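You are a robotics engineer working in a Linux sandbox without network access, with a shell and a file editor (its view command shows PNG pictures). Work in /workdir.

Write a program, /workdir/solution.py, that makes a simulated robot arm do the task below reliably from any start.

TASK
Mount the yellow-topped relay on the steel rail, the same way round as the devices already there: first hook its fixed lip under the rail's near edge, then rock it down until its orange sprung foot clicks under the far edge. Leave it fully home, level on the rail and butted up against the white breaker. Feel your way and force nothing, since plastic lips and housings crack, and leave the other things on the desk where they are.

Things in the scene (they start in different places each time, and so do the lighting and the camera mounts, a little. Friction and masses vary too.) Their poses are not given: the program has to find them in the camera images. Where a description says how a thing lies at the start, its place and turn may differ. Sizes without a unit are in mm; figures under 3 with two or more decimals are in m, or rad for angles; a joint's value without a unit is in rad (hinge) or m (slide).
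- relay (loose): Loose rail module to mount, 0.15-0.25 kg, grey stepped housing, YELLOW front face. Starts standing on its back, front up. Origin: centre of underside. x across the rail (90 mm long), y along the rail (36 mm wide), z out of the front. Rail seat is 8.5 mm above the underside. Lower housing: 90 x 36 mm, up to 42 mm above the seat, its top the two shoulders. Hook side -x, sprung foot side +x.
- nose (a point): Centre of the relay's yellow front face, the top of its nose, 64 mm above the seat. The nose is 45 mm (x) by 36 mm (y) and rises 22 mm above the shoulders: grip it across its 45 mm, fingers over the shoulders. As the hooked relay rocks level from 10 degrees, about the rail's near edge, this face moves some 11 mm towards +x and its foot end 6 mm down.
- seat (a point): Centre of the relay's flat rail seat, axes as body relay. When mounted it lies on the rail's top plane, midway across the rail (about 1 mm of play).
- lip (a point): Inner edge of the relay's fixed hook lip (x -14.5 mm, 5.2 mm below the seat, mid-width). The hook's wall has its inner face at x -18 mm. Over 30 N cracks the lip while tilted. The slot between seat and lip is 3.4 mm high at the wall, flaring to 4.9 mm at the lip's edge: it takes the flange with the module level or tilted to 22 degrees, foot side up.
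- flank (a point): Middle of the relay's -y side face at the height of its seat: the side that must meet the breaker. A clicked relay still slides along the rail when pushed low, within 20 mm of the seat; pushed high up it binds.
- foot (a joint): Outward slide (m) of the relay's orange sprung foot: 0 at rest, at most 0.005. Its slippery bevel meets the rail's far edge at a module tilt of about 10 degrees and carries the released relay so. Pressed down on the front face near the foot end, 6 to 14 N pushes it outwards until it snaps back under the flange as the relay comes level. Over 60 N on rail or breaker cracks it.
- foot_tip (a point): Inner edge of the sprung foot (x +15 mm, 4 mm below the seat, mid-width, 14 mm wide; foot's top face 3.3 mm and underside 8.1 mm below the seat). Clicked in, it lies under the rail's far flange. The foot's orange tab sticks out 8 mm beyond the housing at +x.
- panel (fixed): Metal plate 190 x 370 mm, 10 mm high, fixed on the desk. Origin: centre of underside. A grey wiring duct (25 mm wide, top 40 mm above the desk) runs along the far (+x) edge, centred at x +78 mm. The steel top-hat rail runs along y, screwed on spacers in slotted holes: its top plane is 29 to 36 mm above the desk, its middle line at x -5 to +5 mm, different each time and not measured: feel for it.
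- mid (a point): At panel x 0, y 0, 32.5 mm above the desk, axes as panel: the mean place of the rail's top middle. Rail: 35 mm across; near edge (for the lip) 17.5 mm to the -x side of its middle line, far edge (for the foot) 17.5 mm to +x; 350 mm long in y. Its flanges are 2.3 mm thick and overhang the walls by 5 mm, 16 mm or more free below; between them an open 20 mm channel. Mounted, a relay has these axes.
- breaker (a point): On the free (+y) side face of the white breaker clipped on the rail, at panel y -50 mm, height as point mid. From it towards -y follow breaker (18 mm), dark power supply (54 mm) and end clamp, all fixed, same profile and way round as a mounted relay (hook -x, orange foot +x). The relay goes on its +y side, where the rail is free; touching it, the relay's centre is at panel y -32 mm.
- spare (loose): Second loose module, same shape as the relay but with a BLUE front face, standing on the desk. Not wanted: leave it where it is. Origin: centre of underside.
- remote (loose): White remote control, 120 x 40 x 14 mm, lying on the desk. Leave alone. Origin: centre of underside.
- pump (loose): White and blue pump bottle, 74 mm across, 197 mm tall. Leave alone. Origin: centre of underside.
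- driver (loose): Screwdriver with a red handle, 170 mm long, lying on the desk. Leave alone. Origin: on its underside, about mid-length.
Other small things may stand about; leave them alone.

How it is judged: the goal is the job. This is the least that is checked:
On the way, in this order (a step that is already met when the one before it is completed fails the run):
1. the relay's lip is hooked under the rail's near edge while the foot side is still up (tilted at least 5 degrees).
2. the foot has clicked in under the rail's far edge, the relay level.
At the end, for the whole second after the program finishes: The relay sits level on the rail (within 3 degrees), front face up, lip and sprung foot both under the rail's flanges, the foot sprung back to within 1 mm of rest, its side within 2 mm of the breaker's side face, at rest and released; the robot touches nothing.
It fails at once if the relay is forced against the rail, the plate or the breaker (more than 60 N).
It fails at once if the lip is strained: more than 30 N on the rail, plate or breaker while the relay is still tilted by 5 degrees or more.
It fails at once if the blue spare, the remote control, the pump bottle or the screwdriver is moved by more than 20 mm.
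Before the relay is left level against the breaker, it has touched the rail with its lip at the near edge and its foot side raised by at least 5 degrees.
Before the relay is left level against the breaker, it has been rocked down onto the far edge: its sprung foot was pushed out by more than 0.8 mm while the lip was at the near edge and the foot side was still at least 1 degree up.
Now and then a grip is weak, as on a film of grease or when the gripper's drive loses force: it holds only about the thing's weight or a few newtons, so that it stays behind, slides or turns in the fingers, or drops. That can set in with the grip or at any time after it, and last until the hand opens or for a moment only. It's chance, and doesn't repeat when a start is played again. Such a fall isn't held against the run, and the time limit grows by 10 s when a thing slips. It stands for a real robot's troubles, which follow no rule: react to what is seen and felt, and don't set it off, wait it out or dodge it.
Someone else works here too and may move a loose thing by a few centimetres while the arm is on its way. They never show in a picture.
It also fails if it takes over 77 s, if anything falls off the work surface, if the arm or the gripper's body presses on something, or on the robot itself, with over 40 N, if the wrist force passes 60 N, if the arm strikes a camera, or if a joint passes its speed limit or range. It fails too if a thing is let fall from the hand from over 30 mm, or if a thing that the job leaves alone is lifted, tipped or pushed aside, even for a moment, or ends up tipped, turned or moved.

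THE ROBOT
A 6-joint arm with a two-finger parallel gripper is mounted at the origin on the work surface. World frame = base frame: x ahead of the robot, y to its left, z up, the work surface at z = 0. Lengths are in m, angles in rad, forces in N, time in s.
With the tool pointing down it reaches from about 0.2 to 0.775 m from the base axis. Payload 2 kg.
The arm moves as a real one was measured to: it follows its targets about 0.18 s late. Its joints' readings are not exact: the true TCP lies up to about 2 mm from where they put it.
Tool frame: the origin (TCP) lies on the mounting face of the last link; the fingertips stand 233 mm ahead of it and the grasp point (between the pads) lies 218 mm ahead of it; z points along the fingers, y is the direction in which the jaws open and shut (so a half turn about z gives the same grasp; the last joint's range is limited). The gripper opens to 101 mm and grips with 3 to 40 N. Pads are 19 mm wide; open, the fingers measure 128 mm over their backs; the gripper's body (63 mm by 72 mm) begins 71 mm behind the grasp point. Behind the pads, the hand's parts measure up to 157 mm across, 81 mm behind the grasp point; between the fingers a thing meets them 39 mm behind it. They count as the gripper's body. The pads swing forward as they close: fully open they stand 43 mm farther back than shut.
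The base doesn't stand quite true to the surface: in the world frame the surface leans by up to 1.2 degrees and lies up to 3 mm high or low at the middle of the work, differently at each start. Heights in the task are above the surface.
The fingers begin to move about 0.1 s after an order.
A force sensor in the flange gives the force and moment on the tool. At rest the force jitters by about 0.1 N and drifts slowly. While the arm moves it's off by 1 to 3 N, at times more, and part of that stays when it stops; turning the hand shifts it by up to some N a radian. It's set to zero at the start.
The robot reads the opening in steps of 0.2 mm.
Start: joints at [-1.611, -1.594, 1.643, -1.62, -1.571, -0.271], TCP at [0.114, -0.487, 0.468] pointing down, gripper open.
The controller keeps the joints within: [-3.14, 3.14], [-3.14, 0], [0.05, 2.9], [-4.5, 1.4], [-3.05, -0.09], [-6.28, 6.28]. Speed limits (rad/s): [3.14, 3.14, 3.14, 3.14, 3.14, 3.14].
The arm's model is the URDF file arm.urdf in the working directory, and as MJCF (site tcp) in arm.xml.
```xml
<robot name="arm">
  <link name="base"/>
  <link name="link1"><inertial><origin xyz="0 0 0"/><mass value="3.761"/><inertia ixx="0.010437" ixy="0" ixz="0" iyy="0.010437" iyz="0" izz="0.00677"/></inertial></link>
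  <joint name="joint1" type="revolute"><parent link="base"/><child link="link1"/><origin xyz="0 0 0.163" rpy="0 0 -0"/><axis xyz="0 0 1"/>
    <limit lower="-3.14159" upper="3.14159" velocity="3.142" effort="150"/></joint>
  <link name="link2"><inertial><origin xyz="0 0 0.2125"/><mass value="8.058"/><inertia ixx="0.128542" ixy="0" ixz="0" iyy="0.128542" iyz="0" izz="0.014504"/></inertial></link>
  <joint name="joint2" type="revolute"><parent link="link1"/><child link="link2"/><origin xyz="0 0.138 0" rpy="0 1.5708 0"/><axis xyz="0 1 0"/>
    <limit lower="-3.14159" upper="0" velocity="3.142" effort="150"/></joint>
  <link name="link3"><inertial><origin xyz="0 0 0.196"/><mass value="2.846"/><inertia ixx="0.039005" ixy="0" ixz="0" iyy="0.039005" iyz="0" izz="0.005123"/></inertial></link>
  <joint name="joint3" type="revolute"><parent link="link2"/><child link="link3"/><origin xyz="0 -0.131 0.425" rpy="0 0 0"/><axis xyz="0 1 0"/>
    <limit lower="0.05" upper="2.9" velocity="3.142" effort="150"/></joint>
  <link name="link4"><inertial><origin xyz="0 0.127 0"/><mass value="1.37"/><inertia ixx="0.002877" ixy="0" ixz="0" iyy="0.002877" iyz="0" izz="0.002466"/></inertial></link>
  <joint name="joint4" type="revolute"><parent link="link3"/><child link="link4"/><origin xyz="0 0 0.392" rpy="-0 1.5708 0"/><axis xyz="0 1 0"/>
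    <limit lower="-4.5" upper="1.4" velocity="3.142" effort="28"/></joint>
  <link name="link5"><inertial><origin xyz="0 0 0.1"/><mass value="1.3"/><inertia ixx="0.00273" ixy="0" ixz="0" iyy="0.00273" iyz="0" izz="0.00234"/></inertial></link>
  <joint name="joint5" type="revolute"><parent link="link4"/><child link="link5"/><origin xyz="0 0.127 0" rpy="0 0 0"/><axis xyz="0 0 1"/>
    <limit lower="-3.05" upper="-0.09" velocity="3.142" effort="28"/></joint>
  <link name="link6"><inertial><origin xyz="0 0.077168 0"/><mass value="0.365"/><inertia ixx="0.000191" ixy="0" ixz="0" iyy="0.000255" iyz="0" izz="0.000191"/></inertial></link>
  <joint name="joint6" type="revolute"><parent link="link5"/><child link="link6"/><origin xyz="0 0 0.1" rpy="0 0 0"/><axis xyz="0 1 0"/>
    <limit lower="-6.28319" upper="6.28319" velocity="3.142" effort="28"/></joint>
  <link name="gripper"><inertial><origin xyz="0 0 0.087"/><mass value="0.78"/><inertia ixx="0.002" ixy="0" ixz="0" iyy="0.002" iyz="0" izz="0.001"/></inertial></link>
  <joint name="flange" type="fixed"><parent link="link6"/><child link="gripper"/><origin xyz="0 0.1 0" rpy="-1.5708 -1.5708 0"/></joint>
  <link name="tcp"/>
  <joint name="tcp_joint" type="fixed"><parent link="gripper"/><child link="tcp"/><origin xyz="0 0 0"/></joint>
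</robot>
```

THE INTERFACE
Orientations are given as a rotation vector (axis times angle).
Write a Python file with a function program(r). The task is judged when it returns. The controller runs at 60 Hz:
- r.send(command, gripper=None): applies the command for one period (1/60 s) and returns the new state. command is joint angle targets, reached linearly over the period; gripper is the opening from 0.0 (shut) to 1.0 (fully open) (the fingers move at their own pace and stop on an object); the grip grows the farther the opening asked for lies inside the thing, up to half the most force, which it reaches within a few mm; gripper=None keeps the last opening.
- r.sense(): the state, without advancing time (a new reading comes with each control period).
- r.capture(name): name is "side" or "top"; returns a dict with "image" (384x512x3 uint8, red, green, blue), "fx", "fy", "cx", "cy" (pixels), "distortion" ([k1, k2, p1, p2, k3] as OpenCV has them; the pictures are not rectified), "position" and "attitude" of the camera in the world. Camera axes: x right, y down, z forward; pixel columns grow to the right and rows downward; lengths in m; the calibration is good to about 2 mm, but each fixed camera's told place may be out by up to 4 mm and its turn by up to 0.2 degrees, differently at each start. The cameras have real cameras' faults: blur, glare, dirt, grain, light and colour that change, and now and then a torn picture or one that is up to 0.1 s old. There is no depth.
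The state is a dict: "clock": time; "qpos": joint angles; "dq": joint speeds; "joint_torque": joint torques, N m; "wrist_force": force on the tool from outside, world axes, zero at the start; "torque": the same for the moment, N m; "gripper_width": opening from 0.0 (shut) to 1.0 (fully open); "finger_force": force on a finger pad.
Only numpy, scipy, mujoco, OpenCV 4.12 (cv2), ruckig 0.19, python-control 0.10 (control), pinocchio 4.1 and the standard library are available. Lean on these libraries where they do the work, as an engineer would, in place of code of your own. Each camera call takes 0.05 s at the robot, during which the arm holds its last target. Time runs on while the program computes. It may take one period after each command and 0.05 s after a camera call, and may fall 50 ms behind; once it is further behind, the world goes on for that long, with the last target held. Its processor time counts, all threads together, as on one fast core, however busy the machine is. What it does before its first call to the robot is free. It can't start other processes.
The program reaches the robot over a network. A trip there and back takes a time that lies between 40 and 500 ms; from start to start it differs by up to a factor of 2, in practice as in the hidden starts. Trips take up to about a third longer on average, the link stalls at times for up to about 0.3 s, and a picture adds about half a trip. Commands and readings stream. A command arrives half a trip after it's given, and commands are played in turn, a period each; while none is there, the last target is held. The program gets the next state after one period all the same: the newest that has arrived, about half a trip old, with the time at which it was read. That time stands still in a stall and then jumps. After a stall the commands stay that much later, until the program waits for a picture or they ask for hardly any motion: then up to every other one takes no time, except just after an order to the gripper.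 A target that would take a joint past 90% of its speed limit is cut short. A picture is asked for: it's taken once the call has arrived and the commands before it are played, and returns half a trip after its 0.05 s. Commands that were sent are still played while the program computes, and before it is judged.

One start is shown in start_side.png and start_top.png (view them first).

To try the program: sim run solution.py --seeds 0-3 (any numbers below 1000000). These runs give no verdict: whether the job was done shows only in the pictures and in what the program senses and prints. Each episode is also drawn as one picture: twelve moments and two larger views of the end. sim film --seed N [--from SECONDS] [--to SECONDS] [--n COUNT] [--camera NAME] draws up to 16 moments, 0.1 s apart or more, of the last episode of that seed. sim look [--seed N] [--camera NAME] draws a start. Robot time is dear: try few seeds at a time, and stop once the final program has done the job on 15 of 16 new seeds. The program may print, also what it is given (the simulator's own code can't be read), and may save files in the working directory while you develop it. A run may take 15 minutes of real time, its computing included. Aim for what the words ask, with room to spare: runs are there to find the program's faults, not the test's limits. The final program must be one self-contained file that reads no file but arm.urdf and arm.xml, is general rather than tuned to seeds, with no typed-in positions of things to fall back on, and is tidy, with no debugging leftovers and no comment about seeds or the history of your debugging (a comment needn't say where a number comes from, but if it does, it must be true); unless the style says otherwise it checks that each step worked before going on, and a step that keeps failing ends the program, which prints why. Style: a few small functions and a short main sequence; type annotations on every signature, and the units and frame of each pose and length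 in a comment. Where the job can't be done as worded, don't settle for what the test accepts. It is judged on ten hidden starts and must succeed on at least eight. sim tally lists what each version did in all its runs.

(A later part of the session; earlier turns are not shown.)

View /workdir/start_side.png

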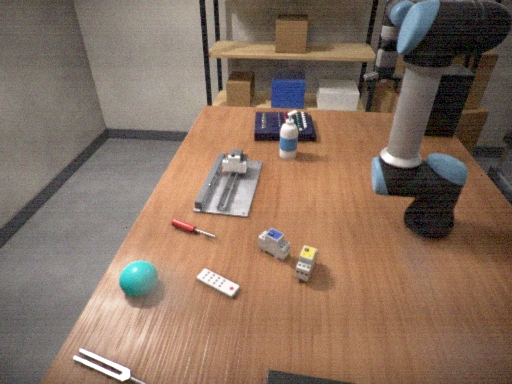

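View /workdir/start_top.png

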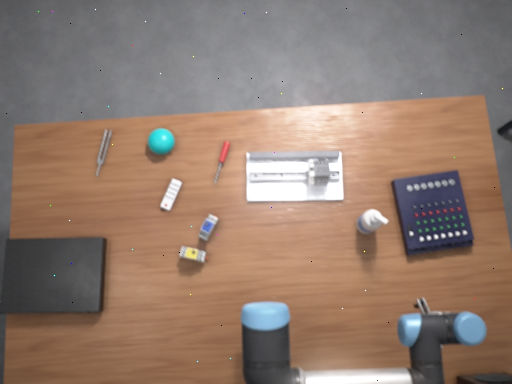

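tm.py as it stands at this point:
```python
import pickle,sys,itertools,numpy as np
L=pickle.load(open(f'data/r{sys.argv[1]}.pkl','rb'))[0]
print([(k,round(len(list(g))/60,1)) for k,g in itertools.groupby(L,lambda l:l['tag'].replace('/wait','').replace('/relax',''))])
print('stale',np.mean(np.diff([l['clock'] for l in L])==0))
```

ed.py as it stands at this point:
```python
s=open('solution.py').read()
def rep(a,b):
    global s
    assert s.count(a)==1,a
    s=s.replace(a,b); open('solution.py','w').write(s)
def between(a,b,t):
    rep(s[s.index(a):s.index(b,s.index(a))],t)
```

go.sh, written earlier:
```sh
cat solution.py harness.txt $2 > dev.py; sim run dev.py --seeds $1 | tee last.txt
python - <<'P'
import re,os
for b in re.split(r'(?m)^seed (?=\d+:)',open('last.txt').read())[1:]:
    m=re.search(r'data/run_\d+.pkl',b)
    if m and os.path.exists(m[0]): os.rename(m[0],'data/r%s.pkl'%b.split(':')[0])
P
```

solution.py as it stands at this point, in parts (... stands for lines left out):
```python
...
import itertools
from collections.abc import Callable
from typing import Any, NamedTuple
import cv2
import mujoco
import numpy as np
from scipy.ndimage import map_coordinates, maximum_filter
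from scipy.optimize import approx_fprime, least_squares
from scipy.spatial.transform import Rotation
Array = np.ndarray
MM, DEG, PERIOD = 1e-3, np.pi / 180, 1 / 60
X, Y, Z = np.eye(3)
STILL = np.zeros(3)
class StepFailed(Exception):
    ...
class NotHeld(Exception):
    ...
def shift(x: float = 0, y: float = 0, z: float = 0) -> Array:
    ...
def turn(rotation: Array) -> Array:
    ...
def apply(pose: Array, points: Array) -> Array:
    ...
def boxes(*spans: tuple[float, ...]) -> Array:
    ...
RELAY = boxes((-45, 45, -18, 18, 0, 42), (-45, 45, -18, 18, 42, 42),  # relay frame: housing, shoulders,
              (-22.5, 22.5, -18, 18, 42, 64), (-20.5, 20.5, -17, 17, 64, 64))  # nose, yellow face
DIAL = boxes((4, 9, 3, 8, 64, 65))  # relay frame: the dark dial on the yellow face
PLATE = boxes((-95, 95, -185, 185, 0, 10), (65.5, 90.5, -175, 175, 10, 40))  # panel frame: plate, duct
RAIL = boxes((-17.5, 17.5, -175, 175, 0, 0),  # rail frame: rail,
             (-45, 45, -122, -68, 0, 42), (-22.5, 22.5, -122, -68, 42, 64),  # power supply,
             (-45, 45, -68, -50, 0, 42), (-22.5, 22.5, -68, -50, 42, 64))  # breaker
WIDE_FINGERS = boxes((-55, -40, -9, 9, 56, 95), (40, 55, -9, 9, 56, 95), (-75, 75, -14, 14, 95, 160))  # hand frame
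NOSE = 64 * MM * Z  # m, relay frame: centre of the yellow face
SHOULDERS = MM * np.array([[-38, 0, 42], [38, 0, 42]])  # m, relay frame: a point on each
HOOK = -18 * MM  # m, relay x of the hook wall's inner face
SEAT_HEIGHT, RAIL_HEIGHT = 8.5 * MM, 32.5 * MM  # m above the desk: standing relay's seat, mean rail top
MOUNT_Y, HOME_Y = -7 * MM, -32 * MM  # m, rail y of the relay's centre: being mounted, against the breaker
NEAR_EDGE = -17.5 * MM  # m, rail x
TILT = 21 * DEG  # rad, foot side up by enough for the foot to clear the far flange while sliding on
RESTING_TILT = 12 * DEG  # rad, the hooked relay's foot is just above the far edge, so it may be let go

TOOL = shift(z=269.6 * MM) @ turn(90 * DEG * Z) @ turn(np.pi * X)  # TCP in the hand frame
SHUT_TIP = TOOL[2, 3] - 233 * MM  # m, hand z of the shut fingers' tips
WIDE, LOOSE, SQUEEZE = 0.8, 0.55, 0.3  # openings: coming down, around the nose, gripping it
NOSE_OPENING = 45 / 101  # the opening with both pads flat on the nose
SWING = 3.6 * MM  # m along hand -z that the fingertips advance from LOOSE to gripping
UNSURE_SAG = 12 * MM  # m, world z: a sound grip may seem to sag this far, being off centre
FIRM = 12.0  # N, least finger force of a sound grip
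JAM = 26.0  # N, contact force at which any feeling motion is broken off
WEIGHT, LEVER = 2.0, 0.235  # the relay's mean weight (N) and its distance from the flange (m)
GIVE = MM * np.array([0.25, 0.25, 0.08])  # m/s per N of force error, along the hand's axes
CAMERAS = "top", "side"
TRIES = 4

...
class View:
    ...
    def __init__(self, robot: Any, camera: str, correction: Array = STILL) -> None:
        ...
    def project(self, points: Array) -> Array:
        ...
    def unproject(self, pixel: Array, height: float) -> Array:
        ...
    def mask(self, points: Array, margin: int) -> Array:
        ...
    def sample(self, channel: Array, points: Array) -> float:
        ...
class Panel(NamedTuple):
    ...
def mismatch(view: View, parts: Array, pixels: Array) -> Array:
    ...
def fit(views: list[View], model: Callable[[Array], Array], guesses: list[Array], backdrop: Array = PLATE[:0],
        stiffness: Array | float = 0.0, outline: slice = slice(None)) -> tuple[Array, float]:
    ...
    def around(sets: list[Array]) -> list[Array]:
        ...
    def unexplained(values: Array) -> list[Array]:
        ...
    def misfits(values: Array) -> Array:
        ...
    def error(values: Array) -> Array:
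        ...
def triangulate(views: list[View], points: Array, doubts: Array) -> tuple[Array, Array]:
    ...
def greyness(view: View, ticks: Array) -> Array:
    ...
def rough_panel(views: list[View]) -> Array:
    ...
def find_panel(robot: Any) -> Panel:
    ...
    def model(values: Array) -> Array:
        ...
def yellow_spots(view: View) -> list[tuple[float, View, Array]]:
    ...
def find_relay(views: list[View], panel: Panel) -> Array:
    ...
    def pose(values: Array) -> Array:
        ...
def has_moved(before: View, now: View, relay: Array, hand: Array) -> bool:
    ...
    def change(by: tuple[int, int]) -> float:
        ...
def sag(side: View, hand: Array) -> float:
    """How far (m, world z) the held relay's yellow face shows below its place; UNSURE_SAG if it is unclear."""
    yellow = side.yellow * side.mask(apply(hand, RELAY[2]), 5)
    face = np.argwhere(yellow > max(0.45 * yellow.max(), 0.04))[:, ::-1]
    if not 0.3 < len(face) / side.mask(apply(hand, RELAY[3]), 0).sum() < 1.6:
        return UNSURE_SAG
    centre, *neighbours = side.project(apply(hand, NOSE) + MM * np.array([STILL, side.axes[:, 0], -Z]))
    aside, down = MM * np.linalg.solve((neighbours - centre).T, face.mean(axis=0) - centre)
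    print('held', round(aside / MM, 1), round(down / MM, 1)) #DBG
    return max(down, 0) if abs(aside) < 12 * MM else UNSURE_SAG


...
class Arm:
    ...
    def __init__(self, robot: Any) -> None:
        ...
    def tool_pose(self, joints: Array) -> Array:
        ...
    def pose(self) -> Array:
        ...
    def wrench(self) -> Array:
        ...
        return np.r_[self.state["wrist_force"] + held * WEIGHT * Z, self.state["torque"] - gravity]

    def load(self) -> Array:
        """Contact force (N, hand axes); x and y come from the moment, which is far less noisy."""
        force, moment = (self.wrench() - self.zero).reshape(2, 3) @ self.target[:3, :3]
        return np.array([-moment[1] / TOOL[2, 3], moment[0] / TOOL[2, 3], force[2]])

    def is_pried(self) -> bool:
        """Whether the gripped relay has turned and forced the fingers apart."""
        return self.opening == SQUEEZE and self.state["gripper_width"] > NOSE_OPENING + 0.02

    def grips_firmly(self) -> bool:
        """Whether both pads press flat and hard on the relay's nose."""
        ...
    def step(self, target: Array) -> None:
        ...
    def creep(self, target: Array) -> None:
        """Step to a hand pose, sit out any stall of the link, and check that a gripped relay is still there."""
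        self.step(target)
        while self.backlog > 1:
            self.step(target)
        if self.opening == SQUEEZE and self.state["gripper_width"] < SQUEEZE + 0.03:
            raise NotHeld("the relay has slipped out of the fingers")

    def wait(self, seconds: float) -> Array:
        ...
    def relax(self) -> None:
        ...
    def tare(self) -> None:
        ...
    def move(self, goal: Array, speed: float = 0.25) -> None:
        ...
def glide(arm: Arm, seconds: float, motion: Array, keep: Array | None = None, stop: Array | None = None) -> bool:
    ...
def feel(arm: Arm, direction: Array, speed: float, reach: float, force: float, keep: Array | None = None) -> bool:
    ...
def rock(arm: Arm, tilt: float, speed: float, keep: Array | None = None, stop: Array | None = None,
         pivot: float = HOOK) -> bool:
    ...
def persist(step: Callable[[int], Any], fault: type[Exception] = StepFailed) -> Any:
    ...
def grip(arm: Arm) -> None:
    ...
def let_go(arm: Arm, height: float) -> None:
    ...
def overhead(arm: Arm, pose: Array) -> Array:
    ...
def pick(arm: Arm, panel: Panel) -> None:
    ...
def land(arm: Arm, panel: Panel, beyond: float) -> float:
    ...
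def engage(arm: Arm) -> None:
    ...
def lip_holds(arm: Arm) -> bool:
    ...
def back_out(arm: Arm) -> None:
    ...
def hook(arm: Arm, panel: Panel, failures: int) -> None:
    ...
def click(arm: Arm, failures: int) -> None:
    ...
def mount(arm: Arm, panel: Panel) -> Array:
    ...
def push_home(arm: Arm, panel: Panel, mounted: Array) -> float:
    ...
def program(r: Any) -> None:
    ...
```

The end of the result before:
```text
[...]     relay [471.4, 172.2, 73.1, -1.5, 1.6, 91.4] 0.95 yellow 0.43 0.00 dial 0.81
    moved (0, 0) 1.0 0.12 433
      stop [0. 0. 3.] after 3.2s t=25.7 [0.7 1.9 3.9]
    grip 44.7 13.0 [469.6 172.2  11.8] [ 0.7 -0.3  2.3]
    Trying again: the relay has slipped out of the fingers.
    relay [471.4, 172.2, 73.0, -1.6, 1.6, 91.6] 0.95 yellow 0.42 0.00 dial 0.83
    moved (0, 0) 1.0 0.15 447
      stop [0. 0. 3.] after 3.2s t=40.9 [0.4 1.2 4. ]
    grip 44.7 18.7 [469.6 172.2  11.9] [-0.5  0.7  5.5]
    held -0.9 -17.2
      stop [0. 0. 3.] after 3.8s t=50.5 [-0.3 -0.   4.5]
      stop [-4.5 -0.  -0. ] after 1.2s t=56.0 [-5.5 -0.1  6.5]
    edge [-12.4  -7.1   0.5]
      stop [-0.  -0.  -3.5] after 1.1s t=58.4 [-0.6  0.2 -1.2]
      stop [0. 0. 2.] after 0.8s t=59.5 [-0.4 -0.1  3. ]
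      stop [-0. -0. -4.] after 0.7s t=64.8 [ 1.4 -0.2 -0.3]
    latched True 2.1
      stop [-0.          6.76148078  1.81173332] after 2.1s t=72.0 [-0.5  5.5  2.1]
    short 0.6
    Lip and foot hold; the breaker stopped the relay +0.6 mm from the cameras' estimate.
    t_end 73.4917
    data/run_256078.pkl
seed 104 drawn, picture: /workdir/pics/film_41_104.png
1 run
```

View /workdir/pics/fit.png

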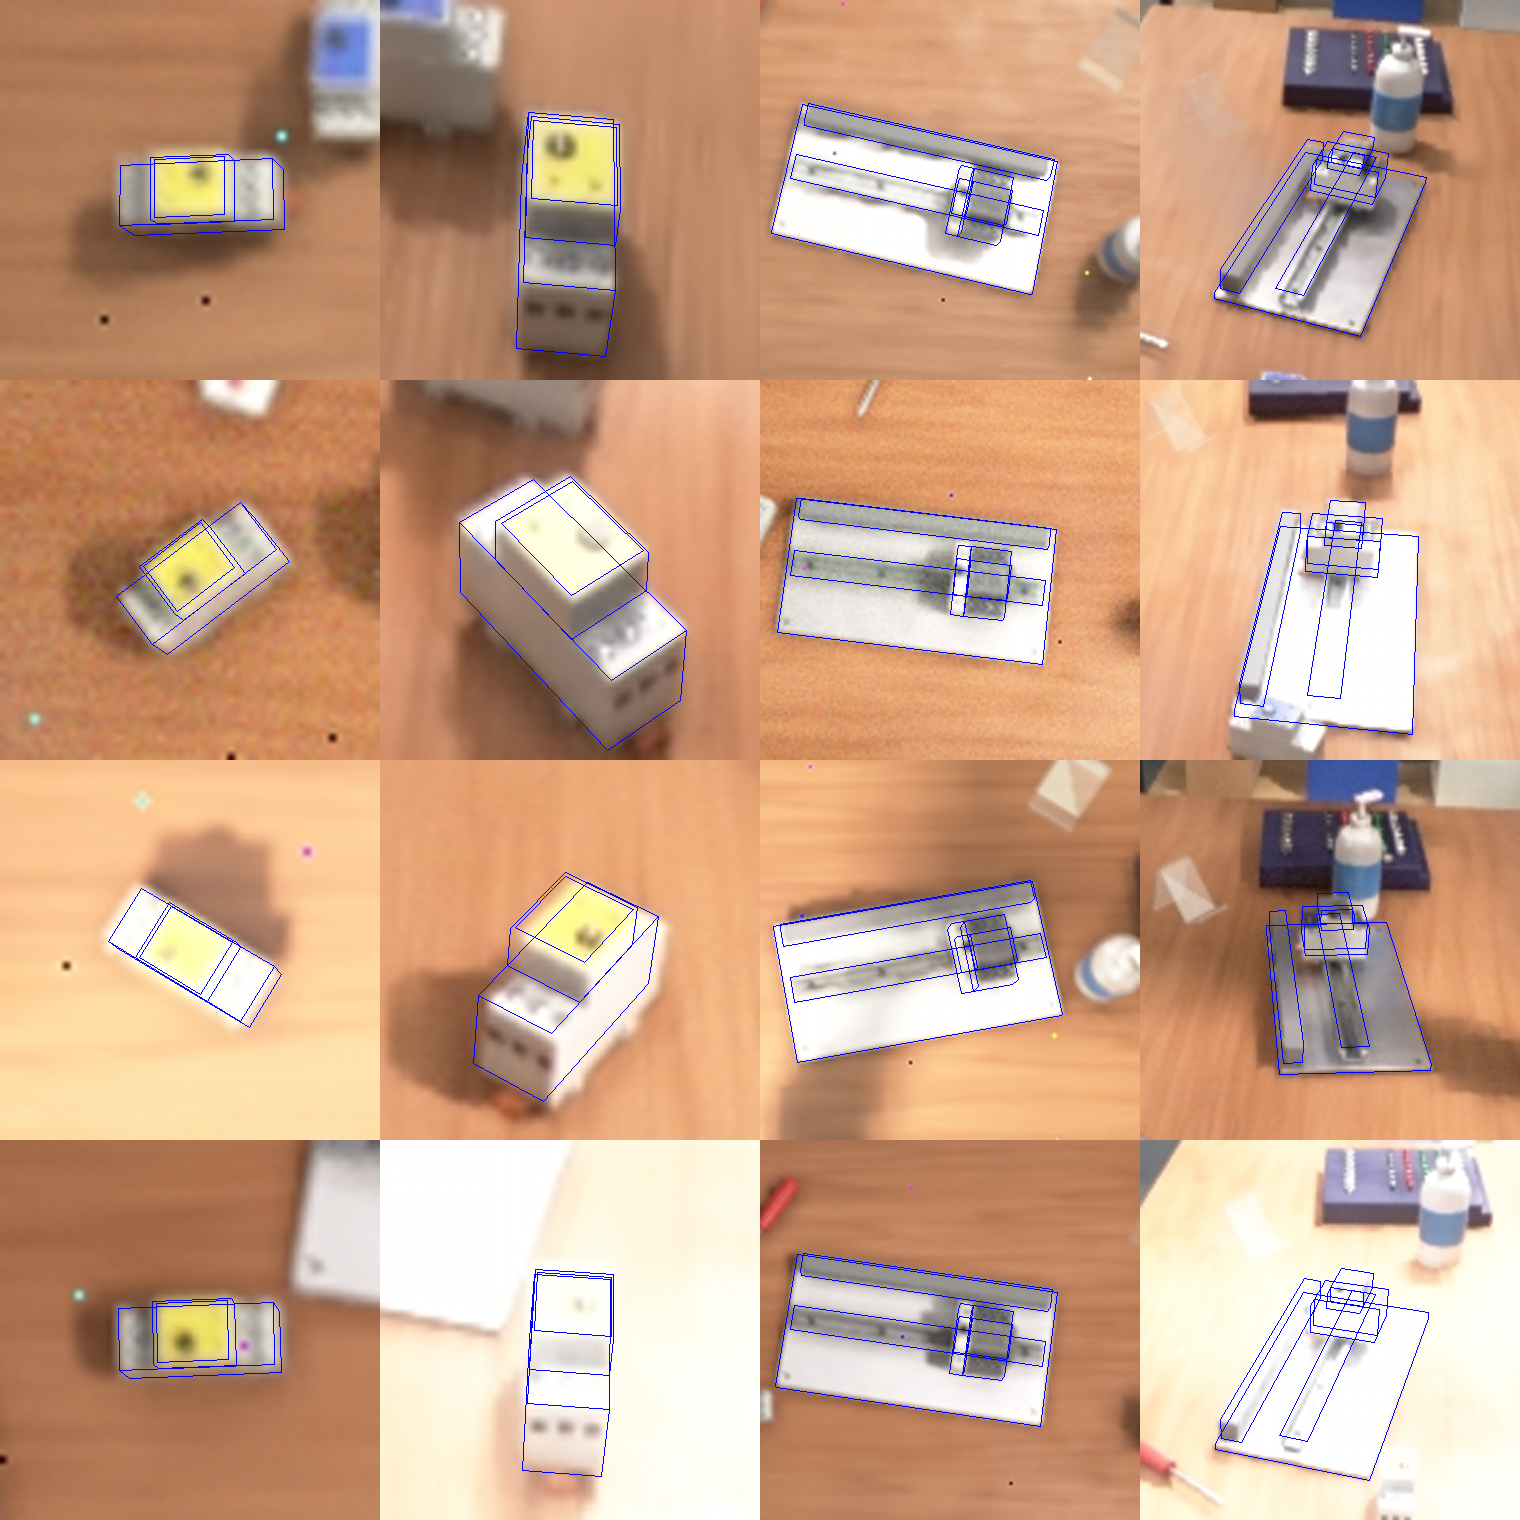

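```bash
cd /workdir; python - <<'E'
import pickle,numpy as np
L,p=pickle.load(open('data/r104.pkl','rb'))
for a,b in((10.9,12.6),(26.2,27.8),(41.5,42.8)):
    for l in [l for l in L if a<l['clock']<b][::5]: print(l['clock'],l['load'].round(1),round(l['gripper_width']*101,1),round(l['finger_force'],1),round(l['pose'][2,3]*1e3,1),l['tag'])
    print()
E
python tm.py 104; sed -n '/^# -* the job/,$p' solution.py
```

```text
10.9083 [-0.   0.  -0.8] 55.5 0.0 10.6 pick/grip
10.9833 [-0.  -0.  -0.2] 55.5 0.0 11.1 pick/grip
11.0667 [-0.  -0.  -0.8] 52.7 0.0 11.4 pick/grip
11.15 [-0.3  0.1 -0.5] 48.4 0.3 11.6 pick/grip
11.2333 [-0.8  3.   8.8] 44.7 17.8 11.8 pick/grip
11.325 [-0.6  0.9  2.3] 44.7 18.5 11.9 pick/grip
11.4083 [2.6 0.1 2.9] 44.6 19.2 11.9 pick/grip/wait
11.4917 [0.6 0.  3.3] 44.6 19.3 11.9 pick/grip/wait
11.5667 [0.6 0.1 3.1] 44.6 19.3 11.8 pick/move
11.6583 [0.6 0.  3.3] 44.6 19.3 11.9 pick/move
11.7333 [ 0.6 -0.3  0.6] 44.6 19.3 12.0 pick/move
11.825 [ 0.  -0.  -1.3] 44.6 19.7 13.7 pick/move
11.9 [-0.  -0.  -1.3] 44.6 19.7 18.7 pick/move
11.9833 [ 0.   0.  -1.7] 44.2 19.6 29.2 pick/move
12.0667 [-0.1  0.1  0.9] 35.4 0.0 44.5 pick/move
12.15 [-0.   0.1  0.3] 30.3 0.0 62.9 pick/move
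12.2333 [-0.   0.   1.3] 30.3 0.0 81.7 pick/move
12.325 [-0.1 -0.   2.2] 30.3 0.0 99.5 pick/move
12.4 [-0.1  0.   0.7] 30.3 0.0 109.9 let_go/wait
12.4917 [-0.   0.   0.4] 30.3 0.0 117.1 let_go/wait
12.5667 [-0.   0.1 -0.7] 34.3 0.0 119.7 let_go/wait

26.2083 [-0.   0.1 -0.9] 55.5 0.0 10.9 pick/grip
26.2833 [-0.  0. -1.] 55.1 0.0 11.3 pick/grip
26.3667 [-0.   0.  -0.9] 51.0 0.0 11.5 pick/grip
26.45 [-3.3  0.1  0.5] 46.7 0.8 11.6 pick/grip
26.5417 [-0.5  1.1  2.7] 44.7 18.5 11.9 pick/grip
26.6167 [-0.4  0.9  5.2] 44.7 18.5 11.9 pick/grip/wait
26.7083 [ 0.5 -0.1  3.4] 44.6 19.6 11.9 pick/grip/wait
26.7917 [ 0.8 -0.2  2.4] 44.7 13.1 11.8 pick/grip/wait
26.8667 [ 0.8 -0.2  2.7] 44.7 12.8 11.8 pick/move
26.95 [ 0.8 -0.3  2.4] 44.7 12.8 11.8 pick/move
27.0417 [ 0.3 -0.1 -0.2] 44.7 12.3 12.3 pick/move
27.1167 [ 0.3  0.  -1.1] 44.7 11.2 15.0 pick/move
27.2083 [-0.1  0.1 -0.5] 44.6 12.6 23.3 pick/move
27.2833 [1.3 0.1 0.7] 42.6 0.0 34.8 pick/move
27.3667 [-0.1  0.1  0.4] 30.6 0.0 51.6 pick/move
27.45 [-0.1  0.1  2.5] 30.3 0.0 70.5 pick/move
27.5417 [-0.1  0.1  1.6] 30.3 0.0 90.3 pick/move
27.625 [-0.1  0.1  2.5] 30.3 0.0 104.7 pick/move
27.7 [-0.   0.1 -0.5] 30.3 0.0 113.2 let_go/wait
27.7833 [-0.  0.  0.] 30.3 0.0 118.2 let_go/wait

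41.5083 [ 0.1 -0.   1.1] 52.7 0.0 11.5 pick/grip
41.5917 [ 0.1 -0.1  0.7] 48.4 0.0 11.6 pick/grip
41.675 [-0.8  3.5 10.9] 44.7 17.7 11.8 pick/grip
41.7667 [-0.5  0.8  3.7] 44.7 18.7 11.9 pick/grip
41.8417 [-0.5  0.8  5.6] 44.7 18.7 11.9 pick/grip/wait
41.925 [-0.5  0.8  5.3] 44.7 18.7 12.0 pick/grip/wait
42.0167 [-0.5  0.8  5.5] 44.7 18.7 11.9 pick/move
42.0833 [-0.5  0.8  5.2] 44.7 18.7 11.9 pick/move
42.0833 [-0.5  0.8  5.2] 44.7 18.7 11.9 pick/move
42.2583 [-0. -0. -0.] 44.6 19.7 12.5 pick/move
42.3417 [-0.   0.1 -0.2] 44.6 19.7 13.2 pick/move
42.425 [-0.1  0.2 -1.6] 44.6 19.8 16.9 pick/move
42.5083 [ 0.   0.1 -0.9] 44.6 19.8 25.6 pick/move
42.6 [0.  0.1 0.6] 44.6 19.8 41.1 pick/move
42.675 [ 0.  -0.   0.5] 44.6 19.8 57.1 pick/move
42.7417 [-0.   0.   0.4] 44.6 19.8 72.3 pick/move

[('pick/move', 3.6), ('pick', 0.2), ('pick/move', 0.4), ('pick/grip/tare', 0.5), ('pick/grip/feel', 3.5), ('pick/grip/move', 0.4), ('pick/grip', 0.7), ('pick/move', 0.8), ('pick', 0.0), ('let_go', 0.3), ('let_go/move', 0.6), ('move', 3.0), ('pick/move', 3.6), ('pick', 0.2), ('pick/move', 0.4), ('pick/grip/tare', 0.5), ('pick/grip/feel', 3.5), ('pick/grip/move', 0.4), ('pick/grip', 0.7), ('pick/move', 0.8), ('pick', 0.0), ('let_go', 0.3), ('let_go/move', 0.6), ('move', 3.0), ('pick/move', 3.6), ('pick', 0.2), ('pick/move', 0.4), ('pick/grip/tare', 0.5), ('pick/grip/feel', 3.4), ('pick/grip/move', 0.4), ('pick/grip', 0.7), ('pick/move', 0.8), ('pick', 0.1), ('hook/land/move', 1.4), ('hook/land', 0.3), ('hook/land/move', 1.0), ('hook/land/tare', 0.5), ('hook/land/feel', 4.0), ('hook/engage/feel', 5.5), ('hook/rock', 1.1), ('hook/lip_holds/feel', 2.4), ('click/rock', 3.0), ('click', 1.4), ('click/rock', 1.3), ('push_home/let_go', 0.3), ('push_home/let_go/move', 0.5), ('push_home/move', 1.4), ('push_home/tare', 0.8), ('push_home/feel', 3.9), ('push_home/move', 1.2), ('push_home', 0.3)]
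stale 0.014365717068419772
# ---------------------------------------------------------------- the job

def persist(step: Callable[[int], Any], fault: type[Exception] = StepFailed) -> Any:
    """Run a step, telling it how often it has failed, until it works or has had its tries."""
    for failures in range(TRIES - 1):
        try:
            return step(failures)
        except fault as why:
            print(f"Trying again: {why}.")
    return step(TRIES - 1)


def grip(arm: Arm) -> None:
    """Take a fresh hold of the supported relay's nose, the fingertips resting on its shoulders."""
    for _ in range(TRIES):
        arm.opening = LOOSE
        arm.tare()
        if arm.state["finger_force"] > 5 or not feel(arm, -Z, 4.5 * MM, 30 * MM, 3):
            raise NotHeld("the fingers have missed the relay's shoulders")
        arm.move(arm.target @ shift(z=SWING))
        for opening in np.linspace(LOOSE, SQUEEZE, 30):
            arm.opening = opening
            arm.creep(arm.target)
        arm.wait(0.2)
        print('grip', round(arm.state["gripper_width"] * 101, 1), round(arm.state["finger_force"], 1), (arm.pose()[:3, 3] / MM).round(1), arm.load().round(1)) #DBG
        if arm.grips_firmly():
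            return
        if arm.is_pried():
            break
    raise NotHeld("the fingers get no firm hold of the relay's nose")


def let_go(arm: Arm, height: float) -> None:
    """Open the fingers and draw them back by a height (m, hand z)."""
    arm.opening = LOOSE
    arm.wait(0.3)
    arm.move(arm.target @ shift(z=height))


def overhead(arm: Arm, pose: Array) -> Array:
    """A hand pose lifted to the parked hand's height, clear of everything on the desk."""
    return shift(z=arm.parked[2, 3] - pose[2, 3]) @ pose


def pick(arm: Arm, panel: Panel) -> None:
    """From the parked pose, find the relay, grip it and lift it."""
    top, side = (View(arm.robot, *camera) for camera in panel.corrections.items())
    relay = find_relay([top, side], panel)
    above = relay @ shift(z=24 * MM)  # the fingertips are still higher than the nose
    arm.opening = WIDE
    arm.move(overhead(arm, above), 0.5)
    arm.move(above)
    arm.wait(0.2)
    if has_moved(side, View(arm.robot, "side", panel.corrections["side"]), relay, above):
        raise NotHeld("the relay has been moved")
    arm.move(relay @ shift(y=2 * MM, z=13 * MM))
    grip(arm)
    arm.move(shift(z=0.11) @ arm.target)
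    arm.wait(0.1)


def land(arm: Arm, panel: Panel, beyond: float) -> float:
    """Lower the tilted relay's seat onto the near edge, its centre `beyond` it (m, hand x); returns its sag (m)."""
    touching = panel.rail @ shift(NEAR_EDGE, MOUNT_Y) @ turn(-TILT * Y) @ shift(x=beyond)
    arm.move(shift(z=0.085) @ touching)
    arm.wait(0.3)
    slip = sag(View(arm.robot, "side", panel.corrections["side"]), arm.target)
    arm.move(touching @ shift(z=11 * MM + slip), 0.12)
    arm.tare()
    if not feel(arm, -Z, 3.5 * MM, 27 * MM + slip, 3):
        raise StepFailed("the rail is not to be felt")
    return slip


def engage(arm: Arm) -> None:
    """Slide the seat over the rail's near edge until the hook's wall meets it."""
    for _ in range(4):
        if feel(arm, X, 5 * MM, 8.5 * MM, 4.5, keep=2.5 * Z):
            return
        if arm.load()[2] < 1.2:  # it had landed on its foot, which has now slid off the flange
            feel(arm, -Z, 3.5 * MM, 10 * MM, 3)
    raise StepFailed("the hook has not met the rail's near edge")


def lip_holds(arm: Arm) -> bool:
    """Tug gently at the tilted relay, set it down again, and tell whether the lip caught."""
    caught = feel(arm, Z, 2.5 * MM, 4.5 * MM, 3.5, keep=-X)
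    feel(arm, -Z, 2.5 * MM, 6 * MM, 2, keep=-2.5 * X)
    return caught


def back_out(arm: Arm) -> None:
    """Take the held relay off the rail the way it came."""
    rock(arm, TILT, 8 * DEG, keep=2 * Z)
    feel(arm, -X, 6 * MM, 8 * MM, 4, keep=2 * Z)
    if feel(arm, Z, 4 * MM, 6 * MM, 4):
        raise StepFailed("the relay is caught on the rail")


def hook(arm: Arm, panel: Panel, failures: int) -> None:
    """Hook the held relay's lip under the rail's near edge and check that it holds."""
    if failures:
        back_out(arm)
    slip = land(arm, panel, (2, -3, 7, 2)[failures] * MM)
    engage(arm)
    print('edge', (np.linalg.solve(panel.rail, arm.pose() @ shift(x=HOOK))[:3, 3] / MM).round(1)) #DBG
    rock(arm, RESTING_TILT, 8 * DEG, keep=2.5 * (Z - X))
    if slip > UNSURE_SAG or not arm.grips_firmly() or not lip_holds(arm):
        print("The hold is in doubt: gripping afresh.")
        grip(arm)
        engage(arm)
        if not lip_holds(arm):
            raise StepFailed("the lip is not under the flange")


def click(arm: Arm, failures: int) -> None:
    """Rock the hooked relay level and press it home, then check that its foot side can't be lifted."""
    if failures:
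        grip(arm)
    rock(arm, -failures * DEG, 4 * DEG, keep=10 * Z - 2 * X)
    glide(arm, 0.8 + 0.5 * failures, np.eye(4), keep=17 * Z - X)
    arm.relax()
    glide(arm, 0.3, np.eye(4), keep=STILL)
    latched = rock(arm, 6 * DEG, 4 * DEG, stop=-4 * Z, pivot=HOOK - 5 * MM) and arm.grips_firmly()
    print('latched', latched, round(np.arcsin(arm.target[2, 0]) / DEG, 1)) #DBG
    rock(arm, 0, 6 * DEG, keep=2 * Z)
    if not latched:
        raise StepFailed("the foot is not felt to hold")


def mount(arm: Arm, panel: Panel) -> Array:
    """Fetch the relay and clip it on the rail; returns the pose in which the hand then holds it."""
    if not np.allclose(arm.target, arm.parked):
        if arm.opening != WIDE:
            let_go(arm, 40 * MM)
        arm.move(overhead(arm, arm.target), 0.4)
        arm.move(arm.parked, 0.5)
    pick(arm, panel)
    persist(lambda n: hook(arm, panel, n))
    persist(lambda n: click(arm, n))
    return arm.pose()


def push_home(arm: Arm, panel: Panel, mounted: Array) -> float:
    """Let go and push the relay along the rail, low on its flank, until the breaker stops it.

    Returns how far (m, rail y) that stop lies from where the cameras put it.
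    """
    x, y, z = np.linalg.solve(panel.rail, mounted)[:3, 3]  # m, rail frame
    lean = turn(-15 * DEG * X)  # so that only the shut fingers' tips touch
    start = panel.rail @ shift(x, y + 43 * MM, z + 7 * MM) @ lean @ shift(z=-SHUT_TIP)
    let_go(arm, 35 * MM)
    arm.move(shift(z=0.07) @ start)
    arm.opening = 0.0
    arm.move(start, 0.15)
    arm.tare()
    along = -Y @ lean[:3, :3]  # hand axes
    feel(arm, along, 18 * MM, 28 * MM, 4)  # the breaker is still well away
    short = np.inf  # m, rail y that the relay has still to go
    for force in (7, 12, 16):
        if not feel(arm, along, 7 * MM, 45 * MM, force):
            break
        tip = np.linalg.solve(panel.rail, arm.pose() @ shift(z=SHUT_TIP))
        short = tip[1, 3] - (18 + 9.2) * MM - HOME_Y  # half the relay and half a leaning pad
        print('short', round(short / MM, 1)) #DBG
        if short < 9 * MM:
            break
    arm.move(arm.target @ shift(y=8 * MM))
    arm.move(arm.target @ shift(z=0.1))
    arm.wait(0.3)
    if abs(short) > 12 * MM:
        raise StepFailed("the relay has not come to a stop at the breaker")
    return short


def program(r: Any) -> None:
    """Find the panel, clip the relay on its rail and push it up to the breaker."""
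    cv2.setNumThreads(1)
    arm = Arm(r)
    try:
        panel = persist(lambda _: find_panel(r))
        mounted = persist(lambda _: mount(arm, panel), NotHeld)
        offset = push_home(arm, panel, mounted)
        print(f"Lip and foot hold; the breaker stopped the relay {offset / MM:+.1f} mm from the cameras' estimate.")
    except (StepFailed, NotHeld) as why:
        print(f"Giving up: {why}.")
```

```bash
cd /workdir; python - <<'E'
from ed import *
between('    arm.opening = WIDE\n    arm.move(overhead(arm, above)','def land','''    around_nose = relay @ shift(y=2 * MM, z=13 * MM)
    arm.move(overhead(arm, above), 0.5)
    for _ in range(TRIES):
        arm.opening = WIDE
        arm.move(above)
        arm.wait(0.2)
        if has_moved(side, View(arm.robot, "side", panel.corrections["side"]), relay, above):
            raise NotHeld("the relay has been moved")
        arm.move(around_nose)
        grip(arm)
        around_nose = arm.target @ shift(z=2 * MM)
        arm.move(shift(z=0.11) @ arm.target)
        if not arm.has_lost_hold():
            return
        print("The relay has stayed behind: gripping afresh.")
    raise NotHeld("the relay keeps slipping out of the fingers")


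''')
rep('''    def is_pried''','''    def has_lost_hold(self) -> bool:
        """Whether the fingers, told to grip, have closed on nothing."""
        return self.opening == SQUEEZE and self.state["gripper_width"] < SQUEEZE + 0.03

    def is_pried''')
rep('''        if self.opening == SQUEEZE and self.state["gripper_width"] < SQUEEZE + 0.03:''','''        if self.has_lost_hold():''')
rep('FIRM = 12.0','FIRM = 15.0')
rep('if abs(aside) < 12 * MM else','if max(abs(aside), -down) < 12 * MM else')
E
(cat weak.txt; echo "WHEN=lambda l:l['tag']=='pick/move' and l['finger_force']>10
G=.47;FRAMES=28") > inj.txt; sh go.sh 7 inj.txt | grep -v -e data/ -e drawn
```

```text
seed 7: ran (48.98 s, 0.37 s of it while the program computed)
  peaks (forces smoothed over 0.04 s; joint_speed as a share of its limit): {'wrist_N': 15.68, 'joint_speed': 0.65}
  printed:
    panel [[546.0, -162.7, -12.3, -7.9], [548.3, -167.0, -12.6, -0.8]] [0.96 0.93]
    relay [480.0, 263.1, 71.6, 2.7, -2.0, 82.7] 0.92 yellow 0.62 0.04 dial 1.22
    moved (0, 0) 1.0 0.0 571
      stop [0. 0. 3.] after 2.7s t=9.7 [-0.5 -1.3  3.1]
    grip 44.7 18.2 [482.3 263.   14.3] [-0.2 -1.4  4.3]
    >> injected 10.8333
    The relay has stayed behind: gripping afresh.
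    moved (0, 0) 1.0 0.02 571
      stop [0. 0. 3.] after 1.5s t=15.9 [-0.5 -1.1  3.6]
    grip 44.9 18.3 [482.3 263.   14.3] [ 0.5 -1.2  5.9]
    held 1.1 -0.1
      stop [0. 0. 3.] after 3.1s t=25.5 [-0.9  0.   6. ]
      stop [0. 0. 3.] after 0.2s t=27.7 [-1.   0.1  5. ]
      stop [-4.5 -0.  -0. ] after 1.5s t=29.5 [-5.1 -0.5  5.3]
    edge [-19.8  -7.2  -0.3]
      stop [-0.  -0.  -3.5] after 1.1s t=31.9 [-1.3  0.  -1. ]
      stop [0. 0. 2.] after 0.7s t=32.8 [1. 0. 2.]
      stop [-0. -0. -4.] after 0.9s t=38.2 [-1.2  0.4 -1.3]
    latched True 2.8
      stop [-0.          6.76148078  1.81173332] after 2.2s t=45.7 [-1.4  8.5  4. ]
    short 0.3
    Lip and foot hold; the breaker stopped the relay +0.3 mm from the cameras' estimate.
    t_end 47.2417
1 run
```

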